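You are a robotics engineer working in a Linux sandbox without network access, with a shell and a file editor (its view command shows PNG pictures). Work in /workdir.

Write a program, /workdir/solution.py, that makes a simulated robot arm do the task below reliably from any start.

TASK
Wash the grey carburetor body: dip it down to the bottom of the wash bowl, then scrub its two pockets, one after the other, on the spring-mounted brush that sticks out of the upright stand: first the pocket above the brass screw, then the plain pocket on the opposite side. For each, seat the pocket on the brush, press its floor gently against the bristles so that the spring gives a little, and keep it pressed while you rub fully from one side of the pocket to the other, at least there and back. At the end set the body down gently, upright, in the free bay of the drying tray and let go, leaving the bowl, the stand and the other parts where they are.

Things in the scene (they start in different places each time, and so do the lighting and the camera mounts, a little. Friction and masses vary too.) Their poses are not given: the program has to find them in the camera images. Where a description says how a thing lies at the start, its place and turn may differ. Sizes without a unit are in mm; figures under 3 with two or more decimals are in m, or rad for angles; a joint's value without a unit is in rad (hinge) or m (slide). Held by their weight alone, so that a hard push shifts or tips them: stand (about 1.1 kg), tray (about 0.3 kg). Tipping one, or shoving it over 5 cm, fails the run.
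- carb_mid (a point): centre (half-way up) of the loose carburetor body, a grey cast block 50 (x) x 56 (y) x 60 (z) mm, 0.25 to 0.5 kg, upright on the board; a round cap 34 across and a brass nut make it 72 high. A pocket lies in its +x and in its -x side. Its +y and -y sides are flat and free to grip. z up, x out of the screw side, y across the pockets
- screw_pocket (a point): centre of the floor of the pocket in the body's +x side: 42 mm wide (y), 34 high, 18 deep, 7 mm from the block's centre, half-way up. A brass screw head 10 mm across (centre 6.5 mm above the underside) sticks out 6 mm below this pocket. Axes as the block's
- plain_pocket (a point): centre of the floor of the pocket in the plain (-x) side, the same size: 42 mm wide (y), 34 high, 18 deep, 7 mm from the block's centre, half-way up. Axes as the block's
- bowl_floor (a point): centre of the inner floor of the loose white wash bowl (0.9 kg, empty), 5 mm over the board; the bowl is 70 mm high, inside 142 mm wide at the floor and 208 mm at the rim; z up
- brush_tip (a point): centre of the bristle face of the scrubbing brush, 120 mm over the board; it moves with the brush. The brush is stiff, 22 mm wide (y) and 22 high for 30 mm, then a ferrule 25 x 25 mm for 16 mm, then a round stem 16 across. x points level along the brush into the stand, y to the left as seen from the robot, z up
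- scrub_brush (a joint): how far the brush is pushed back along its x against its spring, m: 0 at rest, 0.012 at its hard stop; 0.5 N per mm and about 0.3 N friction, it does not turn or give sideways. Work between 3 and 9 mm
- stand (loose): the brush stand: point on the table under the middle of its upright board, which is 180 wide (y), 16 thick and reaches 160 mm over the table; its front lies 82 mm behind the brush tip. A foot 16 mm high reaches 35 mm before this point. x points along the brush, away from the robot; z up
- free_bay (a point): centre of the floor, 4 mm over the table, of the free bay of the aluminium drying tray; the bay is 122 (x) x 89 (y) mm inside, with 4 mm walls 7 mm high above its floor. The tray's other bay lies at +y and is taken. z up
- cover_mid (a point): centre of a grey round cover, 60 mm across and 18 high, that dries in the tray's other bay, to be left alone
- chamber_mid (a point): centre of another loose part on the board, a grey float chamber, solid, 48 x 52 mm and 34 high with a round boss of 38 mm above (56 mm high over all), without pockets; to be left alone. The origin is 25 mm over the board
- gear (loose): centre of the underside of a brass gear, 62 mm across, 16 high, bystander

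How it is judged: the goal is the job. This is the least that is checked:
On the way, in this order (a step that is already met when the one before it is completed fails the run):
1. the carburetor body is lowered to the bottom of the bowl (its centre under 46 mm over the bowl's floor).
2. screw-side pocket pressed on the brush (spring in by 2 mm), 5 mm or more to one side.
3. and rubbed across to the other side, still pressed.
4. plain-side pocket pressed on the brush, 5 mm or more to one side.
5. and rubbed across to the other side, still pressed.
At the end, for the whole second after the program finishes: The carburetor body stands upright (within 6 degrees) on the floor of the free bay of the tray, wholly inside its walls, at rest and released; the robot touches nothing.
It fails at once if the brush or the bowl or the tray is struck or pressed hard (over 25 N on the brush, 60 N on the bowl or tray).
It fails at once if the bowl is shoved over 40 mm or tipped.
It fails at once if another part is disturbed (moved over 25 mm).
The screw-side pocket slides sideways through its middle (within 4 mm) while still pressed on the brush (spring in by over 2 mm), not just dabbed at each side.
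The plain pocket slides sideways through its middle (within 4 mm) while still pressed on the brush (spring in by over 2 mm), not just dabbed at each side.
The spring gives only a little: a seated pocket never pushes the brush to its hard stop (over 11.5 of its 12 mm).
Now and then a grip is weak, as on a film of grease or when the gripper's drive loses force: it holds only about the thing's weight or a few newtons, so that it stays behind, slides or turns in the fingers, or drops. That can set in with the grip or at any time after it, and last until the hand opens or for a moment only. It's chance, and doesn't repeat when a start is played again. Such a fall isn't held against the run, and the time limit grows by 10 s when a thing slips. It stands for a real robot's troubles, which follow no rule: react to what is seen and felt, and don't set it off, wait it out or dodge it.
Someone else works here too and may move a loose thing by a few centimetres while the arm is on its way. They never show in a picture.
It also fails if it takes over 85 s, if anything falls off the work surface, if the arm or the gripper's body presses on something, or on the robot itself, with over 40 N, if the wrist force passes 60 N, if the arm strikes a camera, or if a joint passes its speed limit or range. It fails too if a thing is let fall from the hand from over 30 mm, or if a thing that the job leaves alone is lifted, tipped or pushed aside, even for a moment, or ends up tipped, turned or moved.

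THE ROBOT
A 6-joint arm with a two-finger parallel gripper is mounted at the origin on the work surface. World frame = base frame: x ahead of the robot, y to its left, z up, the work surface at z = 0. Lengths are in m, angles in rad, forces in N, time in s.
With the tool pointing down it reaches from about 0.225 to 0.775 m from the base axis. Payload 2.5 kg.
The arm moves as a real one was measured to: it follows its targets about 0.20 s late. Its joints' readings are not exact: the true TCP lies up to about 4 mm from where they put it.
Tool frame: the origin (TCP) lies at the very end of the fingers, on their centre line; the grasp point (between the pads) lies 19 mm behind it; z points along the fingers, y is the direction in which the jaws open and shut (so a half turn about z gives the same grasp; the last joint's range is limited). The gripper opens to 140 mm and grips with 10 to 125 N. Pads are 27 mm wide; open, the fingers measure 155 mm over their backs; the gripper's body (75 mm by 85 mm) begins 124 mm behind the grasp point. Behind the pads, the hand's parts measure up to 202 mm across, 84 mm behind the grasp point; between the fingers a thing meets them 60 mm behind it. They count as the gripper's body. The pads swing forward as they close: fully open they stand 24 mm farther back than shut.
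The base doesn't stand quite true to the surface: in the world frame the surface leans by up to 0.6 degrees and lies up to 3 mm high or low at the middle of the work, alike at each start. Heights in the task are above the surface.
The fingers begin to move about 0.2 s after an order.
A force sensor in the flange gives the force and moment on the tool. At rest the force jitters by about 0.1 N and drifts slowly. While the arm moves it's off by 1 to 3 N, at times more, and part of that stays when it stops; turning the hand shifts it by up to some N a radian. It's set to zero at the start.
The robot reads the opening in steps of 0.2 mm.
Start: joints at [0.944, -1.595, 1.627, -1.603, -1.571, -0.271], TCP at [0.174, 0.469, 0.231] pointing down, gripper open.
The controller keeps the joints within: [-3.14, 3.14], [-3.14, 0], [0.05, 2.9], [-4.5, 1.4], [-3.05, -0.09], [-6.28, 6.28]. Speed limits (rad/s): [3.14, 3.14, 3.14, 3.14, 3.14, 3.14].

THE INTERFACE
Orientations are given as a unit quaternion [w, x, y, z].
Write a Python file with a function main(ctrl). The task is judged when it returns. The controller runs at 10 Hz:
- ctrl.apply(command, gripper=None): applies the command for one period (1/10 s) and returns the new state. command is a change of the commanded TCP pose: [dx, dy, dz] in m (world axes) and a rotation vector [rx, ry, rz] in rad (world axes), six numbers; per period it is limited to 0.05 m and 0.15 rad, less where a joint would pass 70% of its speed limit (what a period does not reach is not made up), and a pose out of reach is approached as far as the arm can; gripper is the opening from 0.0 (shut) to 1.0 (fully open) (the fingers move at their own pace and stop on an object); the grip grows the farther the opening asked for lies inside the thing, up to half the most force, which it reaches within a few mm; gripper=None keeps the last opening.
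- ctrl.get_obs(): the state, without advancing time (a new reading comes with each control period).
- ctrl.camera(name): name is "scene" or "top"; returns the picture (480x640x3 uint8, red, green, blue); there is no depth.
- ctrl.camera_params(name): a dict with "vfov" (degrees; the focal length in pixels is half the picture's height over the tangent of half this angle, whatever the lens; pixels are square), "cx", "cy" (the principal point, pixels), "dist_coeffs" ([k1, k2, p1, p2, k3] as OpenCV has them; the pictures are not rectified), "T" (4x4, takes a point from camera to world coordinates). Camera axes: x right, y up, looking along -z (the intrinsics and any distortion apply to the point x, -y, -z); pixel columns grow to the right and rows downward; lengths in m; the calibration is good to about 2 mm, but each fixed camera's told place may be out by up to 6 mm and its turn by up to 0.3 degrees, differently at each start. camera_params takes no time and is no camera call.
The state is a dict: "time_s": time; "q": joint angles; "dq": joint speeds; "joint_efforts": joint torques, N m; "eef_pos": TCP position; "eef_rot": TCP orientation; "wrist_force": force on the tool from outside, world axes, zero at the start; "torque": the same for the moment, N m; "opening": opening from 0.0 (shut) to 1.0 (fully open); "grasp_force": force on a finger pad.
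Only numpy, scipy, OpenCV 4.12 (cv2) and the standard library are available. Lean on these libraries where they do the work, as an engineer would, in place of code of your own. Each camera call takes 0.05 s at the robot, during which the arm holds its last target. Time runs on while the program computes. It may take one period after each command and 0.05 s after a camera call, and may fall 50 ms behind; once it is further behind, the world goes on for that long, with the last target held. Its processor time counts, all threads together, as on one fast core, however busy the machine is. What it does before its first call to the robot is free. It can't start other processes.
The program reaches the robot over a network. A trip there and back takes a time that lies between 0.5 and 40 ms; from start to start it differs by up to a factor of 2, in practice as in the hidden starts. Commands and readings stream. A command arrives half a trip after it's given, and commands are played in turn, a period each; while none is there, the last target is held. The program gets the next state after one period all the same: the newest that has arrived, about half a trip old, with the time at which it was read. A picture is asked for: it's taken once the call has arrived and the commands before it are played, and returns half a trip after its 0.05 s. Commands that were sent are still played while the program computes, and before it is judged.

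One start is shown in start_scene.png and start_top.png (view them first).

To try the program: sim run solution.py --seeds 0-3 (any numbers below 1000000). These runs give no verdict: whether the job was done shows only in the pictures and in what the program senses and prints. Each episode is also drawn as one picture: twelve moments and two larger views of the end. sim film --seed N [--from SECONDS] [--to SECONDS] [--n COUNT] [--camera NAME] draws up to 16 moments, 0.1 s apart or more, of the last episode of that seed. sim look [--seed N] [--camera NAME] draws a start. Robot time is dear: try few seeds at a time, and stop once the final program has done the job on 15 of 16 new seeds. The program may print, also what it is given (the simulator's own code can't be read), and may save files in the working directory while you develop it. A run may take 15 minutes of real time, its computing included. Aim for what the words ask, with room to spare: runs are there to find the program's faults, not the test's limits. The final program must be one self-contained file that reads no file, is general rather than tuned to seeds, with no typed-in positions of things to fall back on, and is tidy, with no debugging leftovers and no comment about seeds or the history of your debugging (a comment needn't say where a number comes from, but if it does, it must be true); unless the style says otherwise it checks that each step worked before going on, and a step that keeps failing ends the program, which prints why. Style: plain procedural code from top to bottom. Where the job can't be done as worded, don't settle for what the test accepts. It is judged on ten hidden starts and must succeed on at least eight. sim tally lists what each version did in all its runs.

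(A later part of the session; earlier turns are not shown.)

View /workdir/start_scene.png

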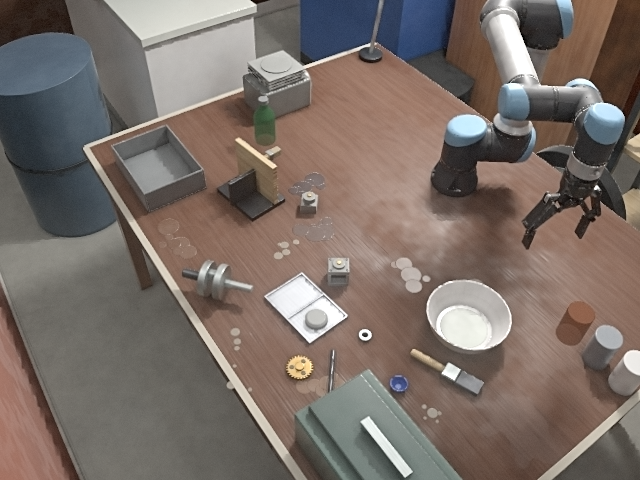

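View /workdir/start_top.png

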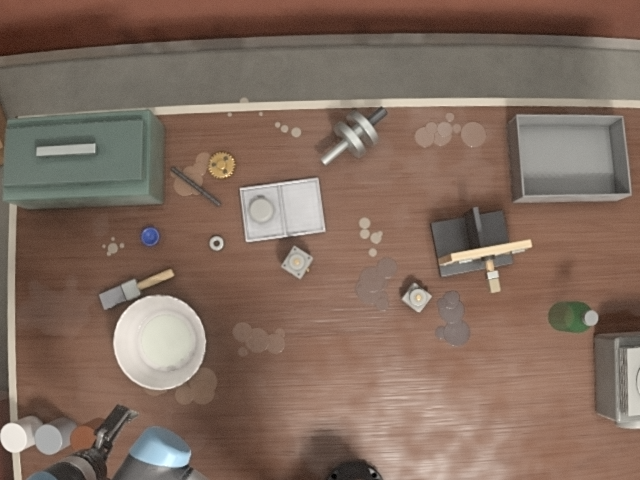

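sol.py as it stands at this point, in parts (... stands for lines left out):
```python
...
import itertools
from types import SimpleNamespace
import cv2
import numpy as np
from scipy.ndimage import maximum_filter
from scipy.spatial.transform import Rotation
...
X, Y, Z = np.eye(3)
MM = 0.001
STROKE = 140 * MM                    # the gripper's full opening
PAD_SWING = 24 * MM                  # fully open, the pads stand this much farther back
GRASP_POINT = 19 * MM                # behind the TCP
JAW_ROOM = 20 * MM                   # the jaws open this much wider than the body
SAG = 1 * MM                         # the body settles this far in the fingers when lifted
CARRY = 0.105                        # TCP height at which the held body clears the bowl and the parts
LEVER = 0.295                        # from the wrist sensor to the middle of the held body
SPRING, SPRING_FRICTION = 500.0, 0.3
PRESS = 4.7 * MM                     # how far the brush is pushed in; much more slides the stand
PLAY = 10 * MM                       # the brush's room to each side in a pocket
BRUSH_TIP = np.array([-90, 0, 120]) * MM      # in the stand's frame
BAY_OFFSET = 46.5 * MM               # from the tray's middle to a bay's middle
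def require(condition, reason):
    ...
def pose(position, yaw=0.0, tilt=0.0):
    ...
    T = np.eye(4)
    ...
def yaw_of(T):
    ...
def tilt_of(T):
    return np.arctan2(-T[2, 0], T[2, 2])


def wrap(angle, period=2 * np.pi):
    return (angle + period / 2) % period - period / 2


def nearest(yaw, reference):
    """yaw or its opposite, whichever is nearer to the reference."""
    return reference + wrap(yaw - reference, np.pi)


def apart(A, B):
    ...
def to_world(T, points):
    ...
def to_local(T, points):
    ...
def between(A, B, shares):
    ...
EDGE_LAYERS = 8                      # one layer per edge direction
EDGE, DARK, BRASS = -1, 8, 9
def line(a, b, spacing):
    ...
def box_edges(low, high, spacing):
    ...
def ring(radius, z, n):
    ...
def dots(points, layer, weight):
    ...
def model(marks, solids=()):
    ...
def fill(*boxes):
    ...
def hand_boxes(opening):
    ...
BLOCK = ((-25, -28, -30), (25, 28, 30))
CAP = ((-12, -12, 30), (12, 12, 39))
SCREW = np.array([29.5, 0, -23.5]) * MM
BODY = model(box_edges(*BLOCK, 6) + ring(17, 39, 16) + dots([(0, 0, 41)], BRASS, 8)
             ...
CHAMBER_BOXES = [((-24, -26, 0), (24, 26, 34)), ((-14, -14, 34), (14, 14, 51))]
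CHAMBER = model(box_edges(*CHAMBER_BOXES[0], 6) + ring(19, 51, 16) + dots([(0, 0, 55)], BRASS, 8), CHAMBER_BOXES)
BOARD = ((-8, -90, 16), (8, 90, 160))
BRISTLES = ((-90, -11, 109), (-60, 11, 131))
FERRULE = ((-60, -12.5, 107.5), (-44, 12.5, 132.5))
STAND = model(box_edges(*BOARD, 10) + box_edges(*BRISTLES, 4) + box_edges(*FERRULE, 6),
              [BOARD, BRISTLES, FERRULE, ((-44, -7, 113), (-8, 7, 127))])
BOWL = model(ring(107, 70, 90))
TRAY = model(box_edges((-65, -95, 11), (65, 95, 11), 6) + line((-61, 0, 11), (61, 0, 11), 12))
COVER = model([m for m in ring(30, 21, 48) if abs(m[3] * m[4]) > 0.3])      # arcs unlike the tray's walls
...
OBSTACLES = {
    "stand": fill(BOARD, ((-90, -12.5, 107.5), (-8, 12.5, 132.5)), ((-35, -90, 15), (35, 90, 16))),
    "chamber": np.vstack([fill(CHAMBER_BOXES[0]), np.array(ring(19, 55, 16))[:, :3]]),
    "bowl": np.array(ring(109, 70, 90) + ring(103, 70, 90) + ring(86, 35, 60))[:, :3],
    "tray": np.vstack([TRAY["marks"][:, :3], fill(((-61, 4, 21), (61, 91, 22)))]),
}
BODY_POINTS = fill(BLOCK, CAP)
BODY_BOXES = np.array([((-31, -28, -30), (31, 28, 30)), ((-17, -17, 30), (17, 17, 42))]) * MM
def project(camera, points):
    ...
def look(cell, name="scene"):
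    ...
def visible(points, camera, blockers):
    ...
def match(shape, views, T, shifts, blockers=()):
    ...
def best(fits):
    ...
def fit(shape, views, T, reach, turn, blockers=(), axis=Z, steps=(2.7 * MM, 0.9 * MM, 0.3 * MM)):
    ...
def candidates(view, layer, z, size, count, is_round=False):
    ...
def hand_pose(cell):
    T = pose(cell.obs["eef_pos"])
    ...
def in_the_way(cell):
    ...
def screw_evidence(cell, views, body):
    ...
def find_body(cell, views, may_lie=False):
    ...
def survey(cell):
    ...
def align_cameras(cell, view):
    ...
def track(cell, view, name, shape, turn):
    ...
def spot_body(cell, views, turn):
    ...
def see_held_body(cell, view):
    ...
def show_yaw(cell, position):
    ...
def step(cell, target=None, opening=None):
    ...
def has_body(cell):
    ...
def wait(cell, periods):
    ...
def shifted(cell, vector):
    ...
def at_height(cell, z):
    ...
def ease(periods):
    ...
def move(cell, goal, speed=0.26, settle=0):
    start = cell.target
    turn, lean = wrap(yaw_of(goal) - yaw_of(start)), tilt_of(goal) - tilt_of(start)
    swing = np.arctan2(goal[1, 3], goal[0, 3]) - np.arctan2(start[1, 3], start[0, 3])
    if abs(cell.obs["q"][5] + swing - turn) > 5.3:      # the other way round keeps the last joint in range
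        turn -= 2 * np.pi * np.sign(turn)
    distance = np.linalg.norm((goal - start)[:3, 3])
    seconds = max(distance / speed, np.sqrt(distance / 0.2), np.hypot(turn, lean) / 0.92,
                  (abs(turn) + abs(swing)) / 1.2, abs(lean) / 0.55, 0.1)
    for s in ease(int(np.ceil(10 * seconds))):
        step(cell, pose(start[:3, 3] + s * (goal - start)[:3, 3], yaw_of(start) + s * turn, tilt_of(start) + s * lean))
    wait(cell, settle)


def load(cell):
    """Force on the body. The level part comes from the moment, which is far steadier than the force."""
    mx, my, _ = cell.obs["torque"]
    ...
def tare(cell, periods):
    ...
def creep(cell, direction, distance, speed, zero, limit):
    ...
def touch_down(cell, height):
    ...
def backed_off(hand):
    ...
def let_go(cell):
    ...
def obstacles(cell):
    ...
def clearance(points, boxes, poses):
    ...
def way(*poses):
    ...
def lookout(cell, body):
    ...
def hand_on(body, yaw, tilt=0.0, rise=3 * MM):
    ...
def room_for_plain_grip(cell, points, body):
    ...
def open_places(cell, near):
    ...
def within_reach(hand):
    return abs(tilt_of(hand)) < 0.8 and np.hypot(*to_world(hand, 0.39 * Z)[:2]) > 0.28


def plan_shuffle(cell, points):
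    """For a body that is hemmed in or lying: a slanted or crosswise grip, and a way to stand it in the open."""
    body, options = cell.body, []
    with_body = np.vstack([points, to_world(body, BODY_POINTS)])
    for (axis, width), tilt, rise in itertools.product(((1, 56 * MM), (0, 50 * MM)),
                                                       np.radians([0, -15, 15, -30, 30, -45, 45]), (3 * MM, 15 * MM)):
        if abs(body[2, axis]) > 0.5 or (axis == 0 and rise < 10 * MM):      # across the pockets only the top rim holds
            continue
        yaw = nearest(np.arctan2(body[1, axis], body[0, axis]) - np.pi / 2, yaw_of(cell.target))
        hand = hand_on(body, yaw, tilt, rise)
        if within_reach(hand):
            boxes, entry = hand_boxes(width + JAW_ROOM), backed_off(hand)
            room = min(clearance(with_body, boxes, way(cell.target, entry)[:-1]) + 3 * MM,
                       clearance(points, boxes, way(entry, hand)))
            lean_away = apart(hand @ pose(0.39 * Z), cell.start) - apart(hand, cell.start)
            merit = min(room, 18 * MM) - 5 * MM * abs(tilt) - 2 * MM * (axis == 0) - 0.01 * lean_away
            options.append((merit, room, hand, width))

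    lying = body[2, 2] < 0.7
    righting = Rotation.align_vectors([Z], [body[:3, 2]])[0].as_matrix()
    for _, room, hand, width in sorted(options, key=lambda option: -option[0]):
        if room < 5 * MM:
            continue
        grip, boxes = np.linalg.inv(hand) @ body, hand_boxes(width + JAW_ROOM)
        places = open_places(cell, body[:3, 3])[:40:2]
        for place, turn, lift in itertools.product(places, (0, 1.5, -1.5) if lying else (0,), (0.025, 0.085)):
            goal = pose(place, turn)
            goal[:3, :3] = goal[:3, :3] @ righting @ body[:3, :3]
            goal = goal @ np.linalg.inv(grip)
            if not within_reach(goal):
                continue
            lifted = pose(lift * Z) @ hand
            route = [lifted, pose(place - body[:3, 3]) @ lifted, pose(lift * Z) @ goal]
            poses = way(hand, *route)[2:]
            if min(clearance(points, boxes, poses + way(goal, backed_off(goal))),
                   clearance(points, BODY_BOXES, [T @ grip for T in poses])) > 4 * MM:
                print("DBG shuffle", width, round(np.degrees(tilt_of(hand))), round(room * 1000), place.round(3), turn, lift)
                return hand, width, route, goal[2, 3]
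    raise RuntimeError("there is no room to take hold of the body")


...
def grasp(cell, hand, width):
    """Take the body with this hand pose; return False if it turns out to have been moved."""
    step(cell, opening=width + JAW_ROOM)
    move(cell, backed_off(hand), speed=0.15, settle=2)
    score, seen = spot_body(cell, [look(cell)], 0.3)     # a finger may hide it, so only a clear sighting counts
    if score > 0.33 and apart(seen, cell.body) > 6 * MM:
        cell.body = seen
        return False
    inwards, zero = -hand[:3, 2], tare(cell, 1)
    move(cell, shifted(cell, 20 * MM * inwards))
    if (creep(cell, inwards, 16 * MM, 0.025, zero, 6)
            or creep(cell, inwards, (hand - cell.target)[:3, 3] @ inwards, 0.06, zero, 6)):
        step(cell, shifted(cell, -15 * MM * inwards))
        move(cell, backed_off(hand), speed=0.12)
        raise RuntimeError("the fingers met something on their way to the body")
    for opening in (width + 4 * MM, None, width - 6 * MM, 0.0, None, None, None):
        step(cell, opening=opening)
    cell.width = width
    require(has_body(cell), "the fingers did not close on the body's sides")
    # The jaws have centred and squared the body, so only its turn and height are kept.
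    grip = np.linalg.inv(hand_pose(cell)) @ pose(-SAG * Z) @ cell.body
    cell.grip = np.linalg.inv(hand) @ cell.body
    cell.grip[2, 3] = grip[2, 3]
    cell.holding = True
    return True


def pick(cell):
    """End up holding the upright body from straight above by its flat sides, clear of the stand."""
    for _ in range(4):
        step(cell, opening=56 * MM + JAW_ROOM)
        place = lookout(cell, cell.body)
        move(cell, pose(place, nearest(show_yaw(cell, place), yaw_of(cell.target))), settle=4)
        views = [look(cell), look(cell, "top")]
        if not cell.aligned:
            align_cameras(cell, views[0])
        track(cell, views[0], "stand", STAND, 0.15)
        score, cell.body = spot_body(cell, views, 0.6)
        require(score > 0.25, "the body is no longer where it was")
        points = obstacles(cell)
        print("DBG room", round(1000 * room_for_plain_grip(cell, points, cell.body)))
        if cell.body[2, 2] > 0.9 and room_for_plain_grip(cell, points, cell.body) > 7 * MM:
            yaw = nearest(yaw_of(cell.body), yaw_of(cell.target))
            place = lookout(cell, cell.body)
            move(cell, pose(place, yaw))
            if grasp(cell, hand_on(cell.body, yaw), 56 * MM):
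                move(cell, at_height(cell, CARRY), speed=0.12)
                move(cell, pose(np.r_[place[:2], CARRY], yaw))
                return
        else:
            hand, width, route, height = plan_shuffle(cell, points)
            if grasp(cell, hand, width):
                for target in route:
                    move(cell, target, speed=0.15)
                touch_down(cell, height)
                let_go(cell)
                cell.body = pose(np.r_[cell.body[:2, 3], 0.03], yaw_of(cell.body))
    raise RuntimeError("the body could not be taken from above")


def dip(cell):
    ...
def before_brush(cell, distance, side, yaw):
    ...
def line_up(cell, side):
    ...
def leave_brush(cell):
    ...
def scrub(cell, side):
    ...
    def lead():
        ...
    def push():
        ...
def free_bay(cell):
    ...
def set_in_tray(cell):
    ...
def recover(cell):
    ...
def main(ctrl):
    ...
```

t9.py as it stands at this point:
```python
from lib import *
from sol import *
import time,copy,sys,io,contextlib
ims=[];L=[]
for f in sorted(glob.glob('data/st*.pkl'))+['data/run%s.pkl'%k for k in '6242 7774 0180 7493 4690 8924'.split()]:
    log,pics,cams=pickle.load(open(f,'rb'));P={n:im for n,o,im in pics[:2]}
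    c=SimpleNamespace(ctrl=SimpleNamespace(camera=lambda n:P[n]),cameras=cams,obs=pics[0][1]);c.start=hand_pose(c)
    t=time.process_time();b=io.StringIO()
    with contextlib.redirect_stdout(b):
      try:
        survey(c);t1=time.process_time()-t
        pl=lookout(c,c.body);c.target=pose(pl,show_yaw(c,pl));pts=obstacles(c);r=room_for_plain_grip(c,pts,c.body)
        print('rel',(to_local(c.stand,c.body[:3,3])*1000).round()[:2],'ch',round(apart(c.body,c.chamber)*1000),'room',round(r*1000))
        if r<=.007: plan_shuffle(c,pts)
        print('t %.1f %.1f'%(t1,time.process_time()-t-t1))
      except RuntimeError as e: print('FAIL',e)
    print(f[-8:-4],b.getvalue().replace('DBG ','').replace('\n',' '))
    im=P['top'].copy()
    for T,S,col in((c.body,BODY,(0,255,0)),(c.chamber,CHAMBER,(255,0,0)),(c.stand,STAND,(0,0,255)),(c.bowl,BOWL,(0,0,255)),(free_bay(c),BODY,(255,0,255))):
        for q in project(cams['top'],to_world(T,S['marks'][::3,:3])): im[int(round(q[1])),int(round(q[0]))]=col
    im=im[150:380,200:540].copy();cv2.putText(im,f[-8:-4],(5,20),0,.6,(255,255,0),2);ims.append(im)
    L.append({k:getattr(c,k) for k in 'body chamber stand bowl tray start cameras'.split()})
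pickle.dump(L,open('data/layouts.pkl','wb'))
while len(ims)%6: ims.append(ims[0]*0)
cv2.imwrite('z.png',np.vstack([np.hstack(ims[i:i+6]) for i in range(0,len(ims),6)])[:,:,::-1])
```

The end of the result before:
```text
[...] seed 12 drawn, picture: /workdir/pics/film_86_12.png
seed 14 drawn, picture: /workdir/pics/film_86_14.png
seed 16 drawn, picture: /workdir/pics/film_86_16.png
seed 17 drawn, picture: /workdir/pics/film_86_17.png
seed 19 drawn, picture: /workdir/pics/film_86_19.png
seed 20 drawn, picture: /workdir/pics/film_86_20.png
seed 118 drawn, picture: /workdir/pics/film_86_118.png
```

```bash
cd /workdir; ls -t data/run* | head -8; python3 -c "
from sol import *
import pickle
np.set_printoptions(precision=2,suppress=True)
for k in ('4274','6242'):
  log,pics,cams=pickle.load(open('data/run%s.pkl'%k,'rb'));y=1.215;print(k,len(log))
  for i,(c,g,o) in enumerate(log):
    y+=c[5]
    if i%22==0 or (k=='4274' and o['time_s']>44.5 and i%3==0): print('%.1f'%o['time_s'],o['q'],o['eef_pos'],'%.2f %.2f'%(y,yaw_of(hand_pose(SimpleNamespace(obs=o)))))
"; sim film --seed 0 --from 44.5 --to 48.1 --n 12
```

```text
data/run4274.pkl
data/run1811.pkl
data/run8924.pkl
data/run0180.pkl
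data/run7774.pkl
data/run6242.pkl
data/run4690.pkl
data/run7493.pkl
4274 468
1.0 [ 0.94 -1.59  1.63 -1.6  -1.57 -0.27] [0.17 0.47 0.23] 1.22 1.21
3.2 [-0.24 -1.74  2.06 -1.89 -1.57 -0.61] [0.42 0.03 0.12] 0.36 0.37
5.5 [-0.24 -1.69  2.09 -1.97 -1.57 -1.73] [0.43 0.03 0.09] 1.48 1.48
7.8 [-0.24 -1.59  2.22 -2.19 -1.57 -1.73] [0.43 0.03 0.01] 1.48 1.48
10.0 [-0.06 -1.68  2.03 -1.93 -1.57 -1.27] [0.43 0.11 0.1 ] 1.02 1.21
12.2 [ 0.57 -1.22  1.69 -2.03 -1.57  0.51] [0.43 0.44 0.04] 0.06 0.06
14.4 [ 0.57 -1.26  1.62 -1.93 -1.57  0.51] [0.43 0.44 0.09] 0.06 0.06
16.6 [-0.32 -1.82  2.15 -1.9  -1.57  1.31] [0.39 0.01 0.11] -1.86 -1.63
18.9 [-0.82 -1.65  2.01 -1.93 -1.57  2.04] [ 0.39 -0.22  0.11] -2.89 -2.86
21.1 [-0.71 -1.56  1.92 -1.93 -1.57  2.18] [ 0.45 -0.21  0.11] -2.89 -2.89
23.3 [-0.7  -1.56  1.92 -1.93 -1.57  2.19] [ 0.45 -0.2   0.11] -2.89 -2.89
25.5 [-0.71 -1.52  1.88 -1.93 -1.57  2.18] [ 0.46 -0.22  0.1 ] -2.89 -2.89
27.7 [-0.71 -1.52  1.88 -1.93 -1.57  2.18] [ 0.46 -0.22  0.1 ] -2.89 -2.89
29.9 [-0.85 -1.68  2.03 -1.93 -1.57  2.04] [ 0.38 -0.23  0.11] -2.90 -2.89
32.1 [-0.87 -1.7   2.06 -1.92 -1.57  4.19] [ 0.37 -0.23  0.11] -5.30 1.21
34.4 [-0.75 -1.59  1.95 -1.93 -1.57  5.28] [ 0.43 -0.21  0.11] -6.03 0.25
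36.6 [-0.7  -1.56  1.92 -1.93 -1.57  5.33] [ 0.45 -0.2   0.11] -6.03 0.25
38.8 [-0.69 -1.55  1.91 -1.93 -1.57  5.34] [ 0.45 -0.2   0.11] -6.03 0.25
41.0 [-0.7  -1.52  1.88 -1.93 -1.57  5.33] [ 0.46 -0.21  0.1 ] -6.03 0.25
43.2 [-0.7  -1.52  1.88 -1.93 -1.57  5.33] [ 0.46 -0.21  0.1 ] -6.03 0.25
44.6 [-0.74 -1.57  1.94 -1.93 -1.57  5.29] [ 0.43 -0.21  0.11] -6.03 0.25
44.9 [-0.82 -1.66  2.01 -1.93 -1.57  5.21] [ 0.39 -0.22  0.11] -6.03 0.25
45.2 [-0.85 -1.68  2.04 -1.92 -1.57  5.18] [ 0.38 -0.23  0.11] -6.06 0.25
45.4 [-0.85 -1.69  2.04 -1.92 -1.57  5.21] [ 0.38 -0.23  0.11] -6.11 0.22
45.5 [-0.85 -1.69  2.04 -1.92 -1.57  5.24] [ 0.38 -0.23  0.11] -6.15 0.19
45.8 [-0.85 -1.7   2.05 -1.92 -1.57  5.35] [ 0.37 -0.22  0.11] -6.30 0.08
46.1 [-0.84 -1.71  2.06 -1.92 -1.57  5.52] [ 0.37 -0.22  0.11] -6.50 -0.08
46.4 [-0.83 -1.72  2.07 -1.92 -1.57  5.75] [ 0.37 -0.21  0.11] -6.75 -0.30
46.7 [-0.82 -1.74  2.09 -1.92 -1.57  6.03] [ 0.37 -0.2   0.11] -7.05 -0.57
47.0 [-0.88 -1.79  2.13 -1.9  -1.55  6.25] [ 0.35 -0.2   0.11] -7.38 -0.85
47.3 [-1.14 -1.94  2.23 -1.85 -1.48  6.28] [ 0.28 -0.22  0.11] -7.75 -1.14
47.6 [-1.47 -2.17  2.34 -1.74 -1.42  6.28] [ 0.21 -0.22  0.11] -8.15 -1.46
47.9 [-1.84 -2.49  2.43 -1.51 -1.37  6.28] [ 0.15 -0.2   0.11] -8.57 -1.84
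6242 671
1.0 [ 0.94 -1.59  1.63 -1.6  -1.57 -0.27] [0.17 0.47 0.23] 1.22 1.22
3.2 [-0.55 -1.9   2.12 -1.79 -1.57 -1.16] [ 0.36 -0.07  0.14] 0.54 0.60
5.6 [-0.84 -1.74  2.18 -2.17 -1.37 -0.87] [ 0.44 -0.19  0.1 ] 0.05 0.05
7.8 [-0.8  -1.58  2.26 -2.43 -1.38 -0.83] [ 0.46 -0.19  0.03] 0.05 0.05
10.0 [-0.94 -1.72  2.35 -2.35 -1.35 -0.97] [ 0.4  -0.2   0.03] 0.05 0.05
12.2 [-0.96 -1.79  2.33 -2.25 -1.35 -0.99] [ 0.4  -0.2   0.06] 0.05 0.05
14.6 [-0.76 -1.67  2.   -1.9  -1.57 -1.89] [ 0.4  -0.2   0.11] 1.38 1.13
16.9 [-0.76 -1.61  2.11 -2.07 -1.57 -2.4 ] [ 0.4  -0.2   0.06] 1.63 1.63
19.1 [-0.76 -1.59  2.13 -2.1  -1.57 -2.4 ] [ 0.4  -0.2   0.04] 1.63 1.63
21.3 [ 0.28 -1.51  1.87 -1.93 -1.57 -0.17] [0.44 0.26 0.11] 0.30 0.45
23.6 [ 0.49 -1.24  1.76 -2.09 -1.57  0.36] [0.45 0.39 0.03] 0.13 0.13
25.8 [ 0.45 -1.36  1.69 -1.91 -1.57  0.44] [0.44 0.37 0.1 ] -0.09 0.02
28.0 [-0.65 -1.73  2.07 -1.92 -1.57  1.63] [ 0.4  -0.14  0.11] -2.42 -2.28
30.3 [-0.67 -1.54  1.9  -1.93 -1.57  2.34] [ 0.46 -0.19  0.11] -3.01 -3.01
32.5 [-0.63 -1.51  1.87 -1.93 -1.57  2.37] [ 0.48 -0.18  0.11] -3.01 -3.01
34.7 [-0.62 -1.5   1.86 -1.93 -1.57  2.39] [ 0.48 -0.18  0.11] -3.01 -3.01
36.9 [-0.63 -1.47  1.82 -1.93 -1.57  2.37] [ 0.49 -0.2   0.1 ] -3.01 -3.01
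39.1 [-0.63 -1.47  1.82 -1.93 -1.57  2.37] [ 0.49 -0.2   0.1 ] -3.01 -3.01
41.3 [-0.74 -1.64  2.   -1.93 -1.57  2.26] [ 0.41 -0.2   0.11] -3.01 -3.01
43.5 [-0.77 -1.67  2.03 -1.93 -1.57  4.38] [ 0.4  -0.2   0.11] -5.36 1.13
45.8 [-0.77 -1.67  2.03 -1.93 -1.57  4.65] [ 0.4  -0.2   0.11] -5.29 0.86
48.0 [-0.75 -1.65  2.   -1.93 -1.57  2.18] [ 0.41 -0.2   0.11] -2.65 -2.92
50.2 [-0.72 -1.62  1.98 -1.93 -1.57 -0.43] [ 0.42 -0.19  0.11] -0.15 -0.28
52.4 [-0.65 -1.52  1.89 -1.93 -1.57 -0.78] [ 0.47 -0.19  0.11] 0.13 0.13
54.6 [-0.62 -1.5   1.86 -1.93 -1.57 -0.75] [ 0.48 -0.18  0.11] 0.13 0.13
56.8 [-0.6  -1.48  1.84 -1.93 -1.57 -0.73] [ 0.49 -0.18  0.1 ] 0.13 0.13
59.0 [-0.6  -1.48  1.84 -1.93 -1.57 -0.73] [ 0.49 -0.18  0.1 ] 0.13 0.13
61.2 [-0.61 -1.48  1.84 -1.93 -1.57 -0.74] [ 0.49 -0.18  0.1 ] 0.13 0.13
63.4 [-0.33 -1.82  2.15 -1.9  -1.57 -0.68] [0.39 0.01 0.1 ] 0.35 0.35
65.7 [-0.17 -1.28  1.73 -2.02 -1.57 -1.81] [0.59 0.04 0.06] 1.64 1.64
67.9 [-0.17 -1.25  1.77 -2.08 -1.57 -1.81] [0.59 0.04 0.03] 1.64 1.64
picture: /workdir/pics/part_0_0.png
```

```bash
cd /workdir; cat > ed.py <<'E'
s=open('sol.py').read()
def rep(a,b,n=1):
    global s
    assert s.count(a)==n,(a,s.count(a))
    s=s.replace(a,b)
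def between(a,b,new):
    global s
    i=s.index(a);j=s.index(b,i);s=s[:i]+new+s[j:]
def save(): open('sol.py','w').write(s); open('dev.py','w').write(s+open('wrap.py').read())
E
python3 - <<'E'
exec(open('ed.py').read())
between('    if abs(cell.obs["q"][5] + swing','    distance = np','''    wound = cell.obs["q"][5] + swing                    # go the other way round if the last joint nears its limit
    turn = min(turn + np.array([0, 2, -2]) * np.pi, key=lambda t: abs(t) + 4 * max(0, abs(wound - t) - 4.3))
''')
rep('''    wait(cell, settle)


def load''','''    wait(cell, settle)
    if settle > 2:
        require(np.abs(hand_pose(cell) - goal)[:3, 3].max() < 10 * MM, "the arm did not arrive")


def load''')
between('def nearest(','def apart','')
rep('''def ease(''','''def handy(cell, yaw):
    """yaw or its opposite: the shorter turn for the hand, with a leaning to unwind the last joint."""
    reference = yaw_of(cell.target) + 0.25 * cell.obs["q"][5]
    return reference + wrap(yaw - reference, np.pi)


def ease(''')
import re
s=re.sub(r'nearest\((.*?), yaw_of\(cell\.target\)\)',r'handy(cell, \1)',s)
rep('''    return abs(tilt_of(hand)) < 0.8 and np.hypot(*to_world(hand, 0.39 * Z)[:2]) > 0.28''','''    """Whether the hand leans little enough, and the wrist stays far enough from the base."""
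    lean = abs(tilt_of(hand))
    return lean < 0.93 and np.hypot(*to_world(hand, 0.39 * Z)[:2]) > max(0.24, 0.16 + 0.155 * lean)''')
rep('np.radians([0, -15, 15, -30, 30, -45, 45])','np.radians(np.arange(-45, 46, 7.5))')
between('    lying = body[2, 2]','    raise RuntimeError("there is no room','''    righting = pose(0)
    righting[:3, :3] = Rotation.align_vectors([Z], [body[:3, 2]])[0].as_matrix() @ body[:3, :3]
    places = open_places(cell, body[:3, 3])[:60:4]
    for _, room, hand, width in sorted(options, key=lambda option: -option[0]):
        grip, boxes = np.linalg.inv(hand) @ body, hand_boxes(width + JAW_ROOM)
        for turn, place, lift in itertools.product((0, 0.7, -0.7, 1.5, -1.5), places, (0.025, 0.085)):
            goal = pose(place, turn) @ righting @ np.linalg.inv(grip)
            lifted, over_goal = pose(lift * Z) @ hand, pose(lift * Z) @ goal
            clear = pose(np.r_[(lookout(cell, body) - body[:3, 3])[:2] / 2, 0]) @ lifted
            if not (within_reach(goal) and all(map(within_reach, between(clear, over_goal, (0, 0.3, 0.6))))):
                continue
            poses = way(hand, lifted, clear, over_goal)[2:]
            if (clearance(points, BODY_BOXES, [T @ grip for T in poses]) > 4 * MM
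                    and clearance(points, boxes, poses + way(goal, backed_off(goal))) > 4 * MM):
                print("DBG shuffle", width, round(np.degrees(tilt_of(hand))), round(room * 1000), place.round(3), turn, lift)
                return hand, width, [lifted, clear, over_goal], goal[2, 3]
''')
rep('''            options.append((merit, room, hand, width))''','''            if room > 4 * MM:
                options.append((merit, room, hand, width))''')
rep('apart(seen, cell.body) > 6 * MM','apart(seen, cell.body) > 7 * MM')
rep('''        score, cell.body = spot_body(cell, views, 0.6)
''','''        score, seen = fit(STAND, views[1:], cell.stand, 8 * MM, 0, in_the_way(cell)[:1])
        if score > 0.3:                                  # make the cameras agree where the stand hides things
            cell.cameras["top"]["T"][:3, 3] += (cell.stand - seen)[:3, 3]
        score, cell.body = spot_body(cell, views, 0.6)
''')
save()
E
grep -n "handy(\|nearest" sol.py; cat > mc.py <<'E'
from sol import *
import pickle,time,io,contextlib,sys
L=pickle.load(open('data/layouts.pkl','rb'));rng=np.random.default_rng(0);mode=sys.argv[1];res=[]
for i in range(150):
    c=SimpleNamespace(**L[i%len(L)],obs={'q':np.zeros(6)})
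    if mode=='up':
        rel=np.array([rng.uniform(-150,-72),rng.uniform(-80,110),30])*MM;c.body=pose(to_world(c.stand,rel),rng.uniform(-3.14,3.14))
    else:
        rel=np.array([rng.uniform(-220,-90),rng.uniform(-60,300),27])*MM;c.body=pose(to_world(c.stand,rel),rng.uniform(-3.14,3.14),np.pi/2)@pose(0,rng.integers(2)*np.pi/2)
    if apart(c.body,c.chamber)<.085 or apart(c.body,c.tray)<.13: continue
    pl=lookout(c,c.body);c.target=pose(pl,show_yaw(c,pl));pts=obstacles(c);t=time.process_time();b=io.StringIO()
    with contextlib.redirect_stdout(b):
        if mode=='up' and room_for_plain_grip(c,pts,c.body)>.007: r='plain'
        else:
            try: plan_shuffle(c,pts);r='ok'
            except RuntimeError: r='FAIL'
    t=time.process_time()-t;res.append(r)
    if r=='FAIL' or t>1: print(r,(rel*1000).round(),round(np.degrees(wrap(yaw_of(c.body)-yaw_of(c.stand)))),'r %.2f ch %.3f t %.1f'%(np.hypot(*c.body[:2,3]),apart(c.body,c.chamber),t),b.getvalue().strip())
print({k:res.count(k) for k in set(res)})
E
python3 mc.py up; python3 mc.py lie | tail -1
```

```text
414:def handy(cell, yaw):
534:    """Places on the board, nearest first, where the body can be stood and taken from above at any yaw."""
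556:        yaw = handy(cell, np.arctan2(body[1, axis], body[0, axis]) - np.pi / 2)
620:        move(cell, pose(place, handy(cell, show_yaw(cell, place))), settle=4)
633:            yaw = handy(cell, yaw_of(cell.body))
653:    move(cell, pose(hover, handy(cell, show_yaw(cell, hover))), settle=3)
753:        move(cell, pose(corner, handy(cell, show_yaw(cell, corner))), settle=3)
759:        move(cell, pose(np.r_[bay[:2, 3], CARRY], handy(cell, yaw_of(bay))), settle=1)
ok [-83. -74.  30.] 80 r 0.60 ch 0.153 t 3.7 DBG shuffle 0.056 -23 8 [ 0.44 -0.34  0.03] 0 0.025
FAIL [-73.  50.  30.] 38 r 0.52 ch 0.289 t 7.4 
FAIL [-94.  20.  30.] -76 r 0.59 ch 0.089 t 12.7 
FAIL [-76. -56.  30.] 119 r 0.64 ch 0.174 t 10.6 
FAIL [-72. -20.  30.] -122 r 0.62 ch 0.128 t 6.9 
FAIL [-74.  32.  30.] -78 r 0.61 ch 0.169 t 3.6 
ok [-144.   15.   30.] 71 r 0.53 ch 0.282 t 2.9 DBG shuffle 0.05 0 33 [ 0.42 -0.26  0.03] 0 0.025
FAIL [-72.  68.  30.] -10 r 0.56 ch 0.104 t 8.2 
ok [-123.  -48.   30.] -47 r 0.60 ch 0.118 t 4.1 DBG shuffle 0.05 0 29 [ 0.46 -0.32  0.03] 0 0.025
ok [-76. -42.  30.] -7 r 0.61 ch 0.144 t 7.6 DBG shuffle 0.05 -30 4 [ 0.44 -0.32  0.03] 0 0.025
ok [-85.  64.  30.] 64 r 0.55 ch 0.094 t 12.4 DBG shuffle 0.056 0 6 [ 0.42 -0.24  0.03] 0 0.085
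FAIL [-73. -30.  30.] 108 r 0.53 ch 0.222 t 3.4 
FAIL [-96.  31.  30.] 72 r 0.57 ch 0.095 t 11.1 
{'FAIL': 8, 'ok': 76, 'plain': 34}
{'ok': 63, 'FAIL': 42}
```

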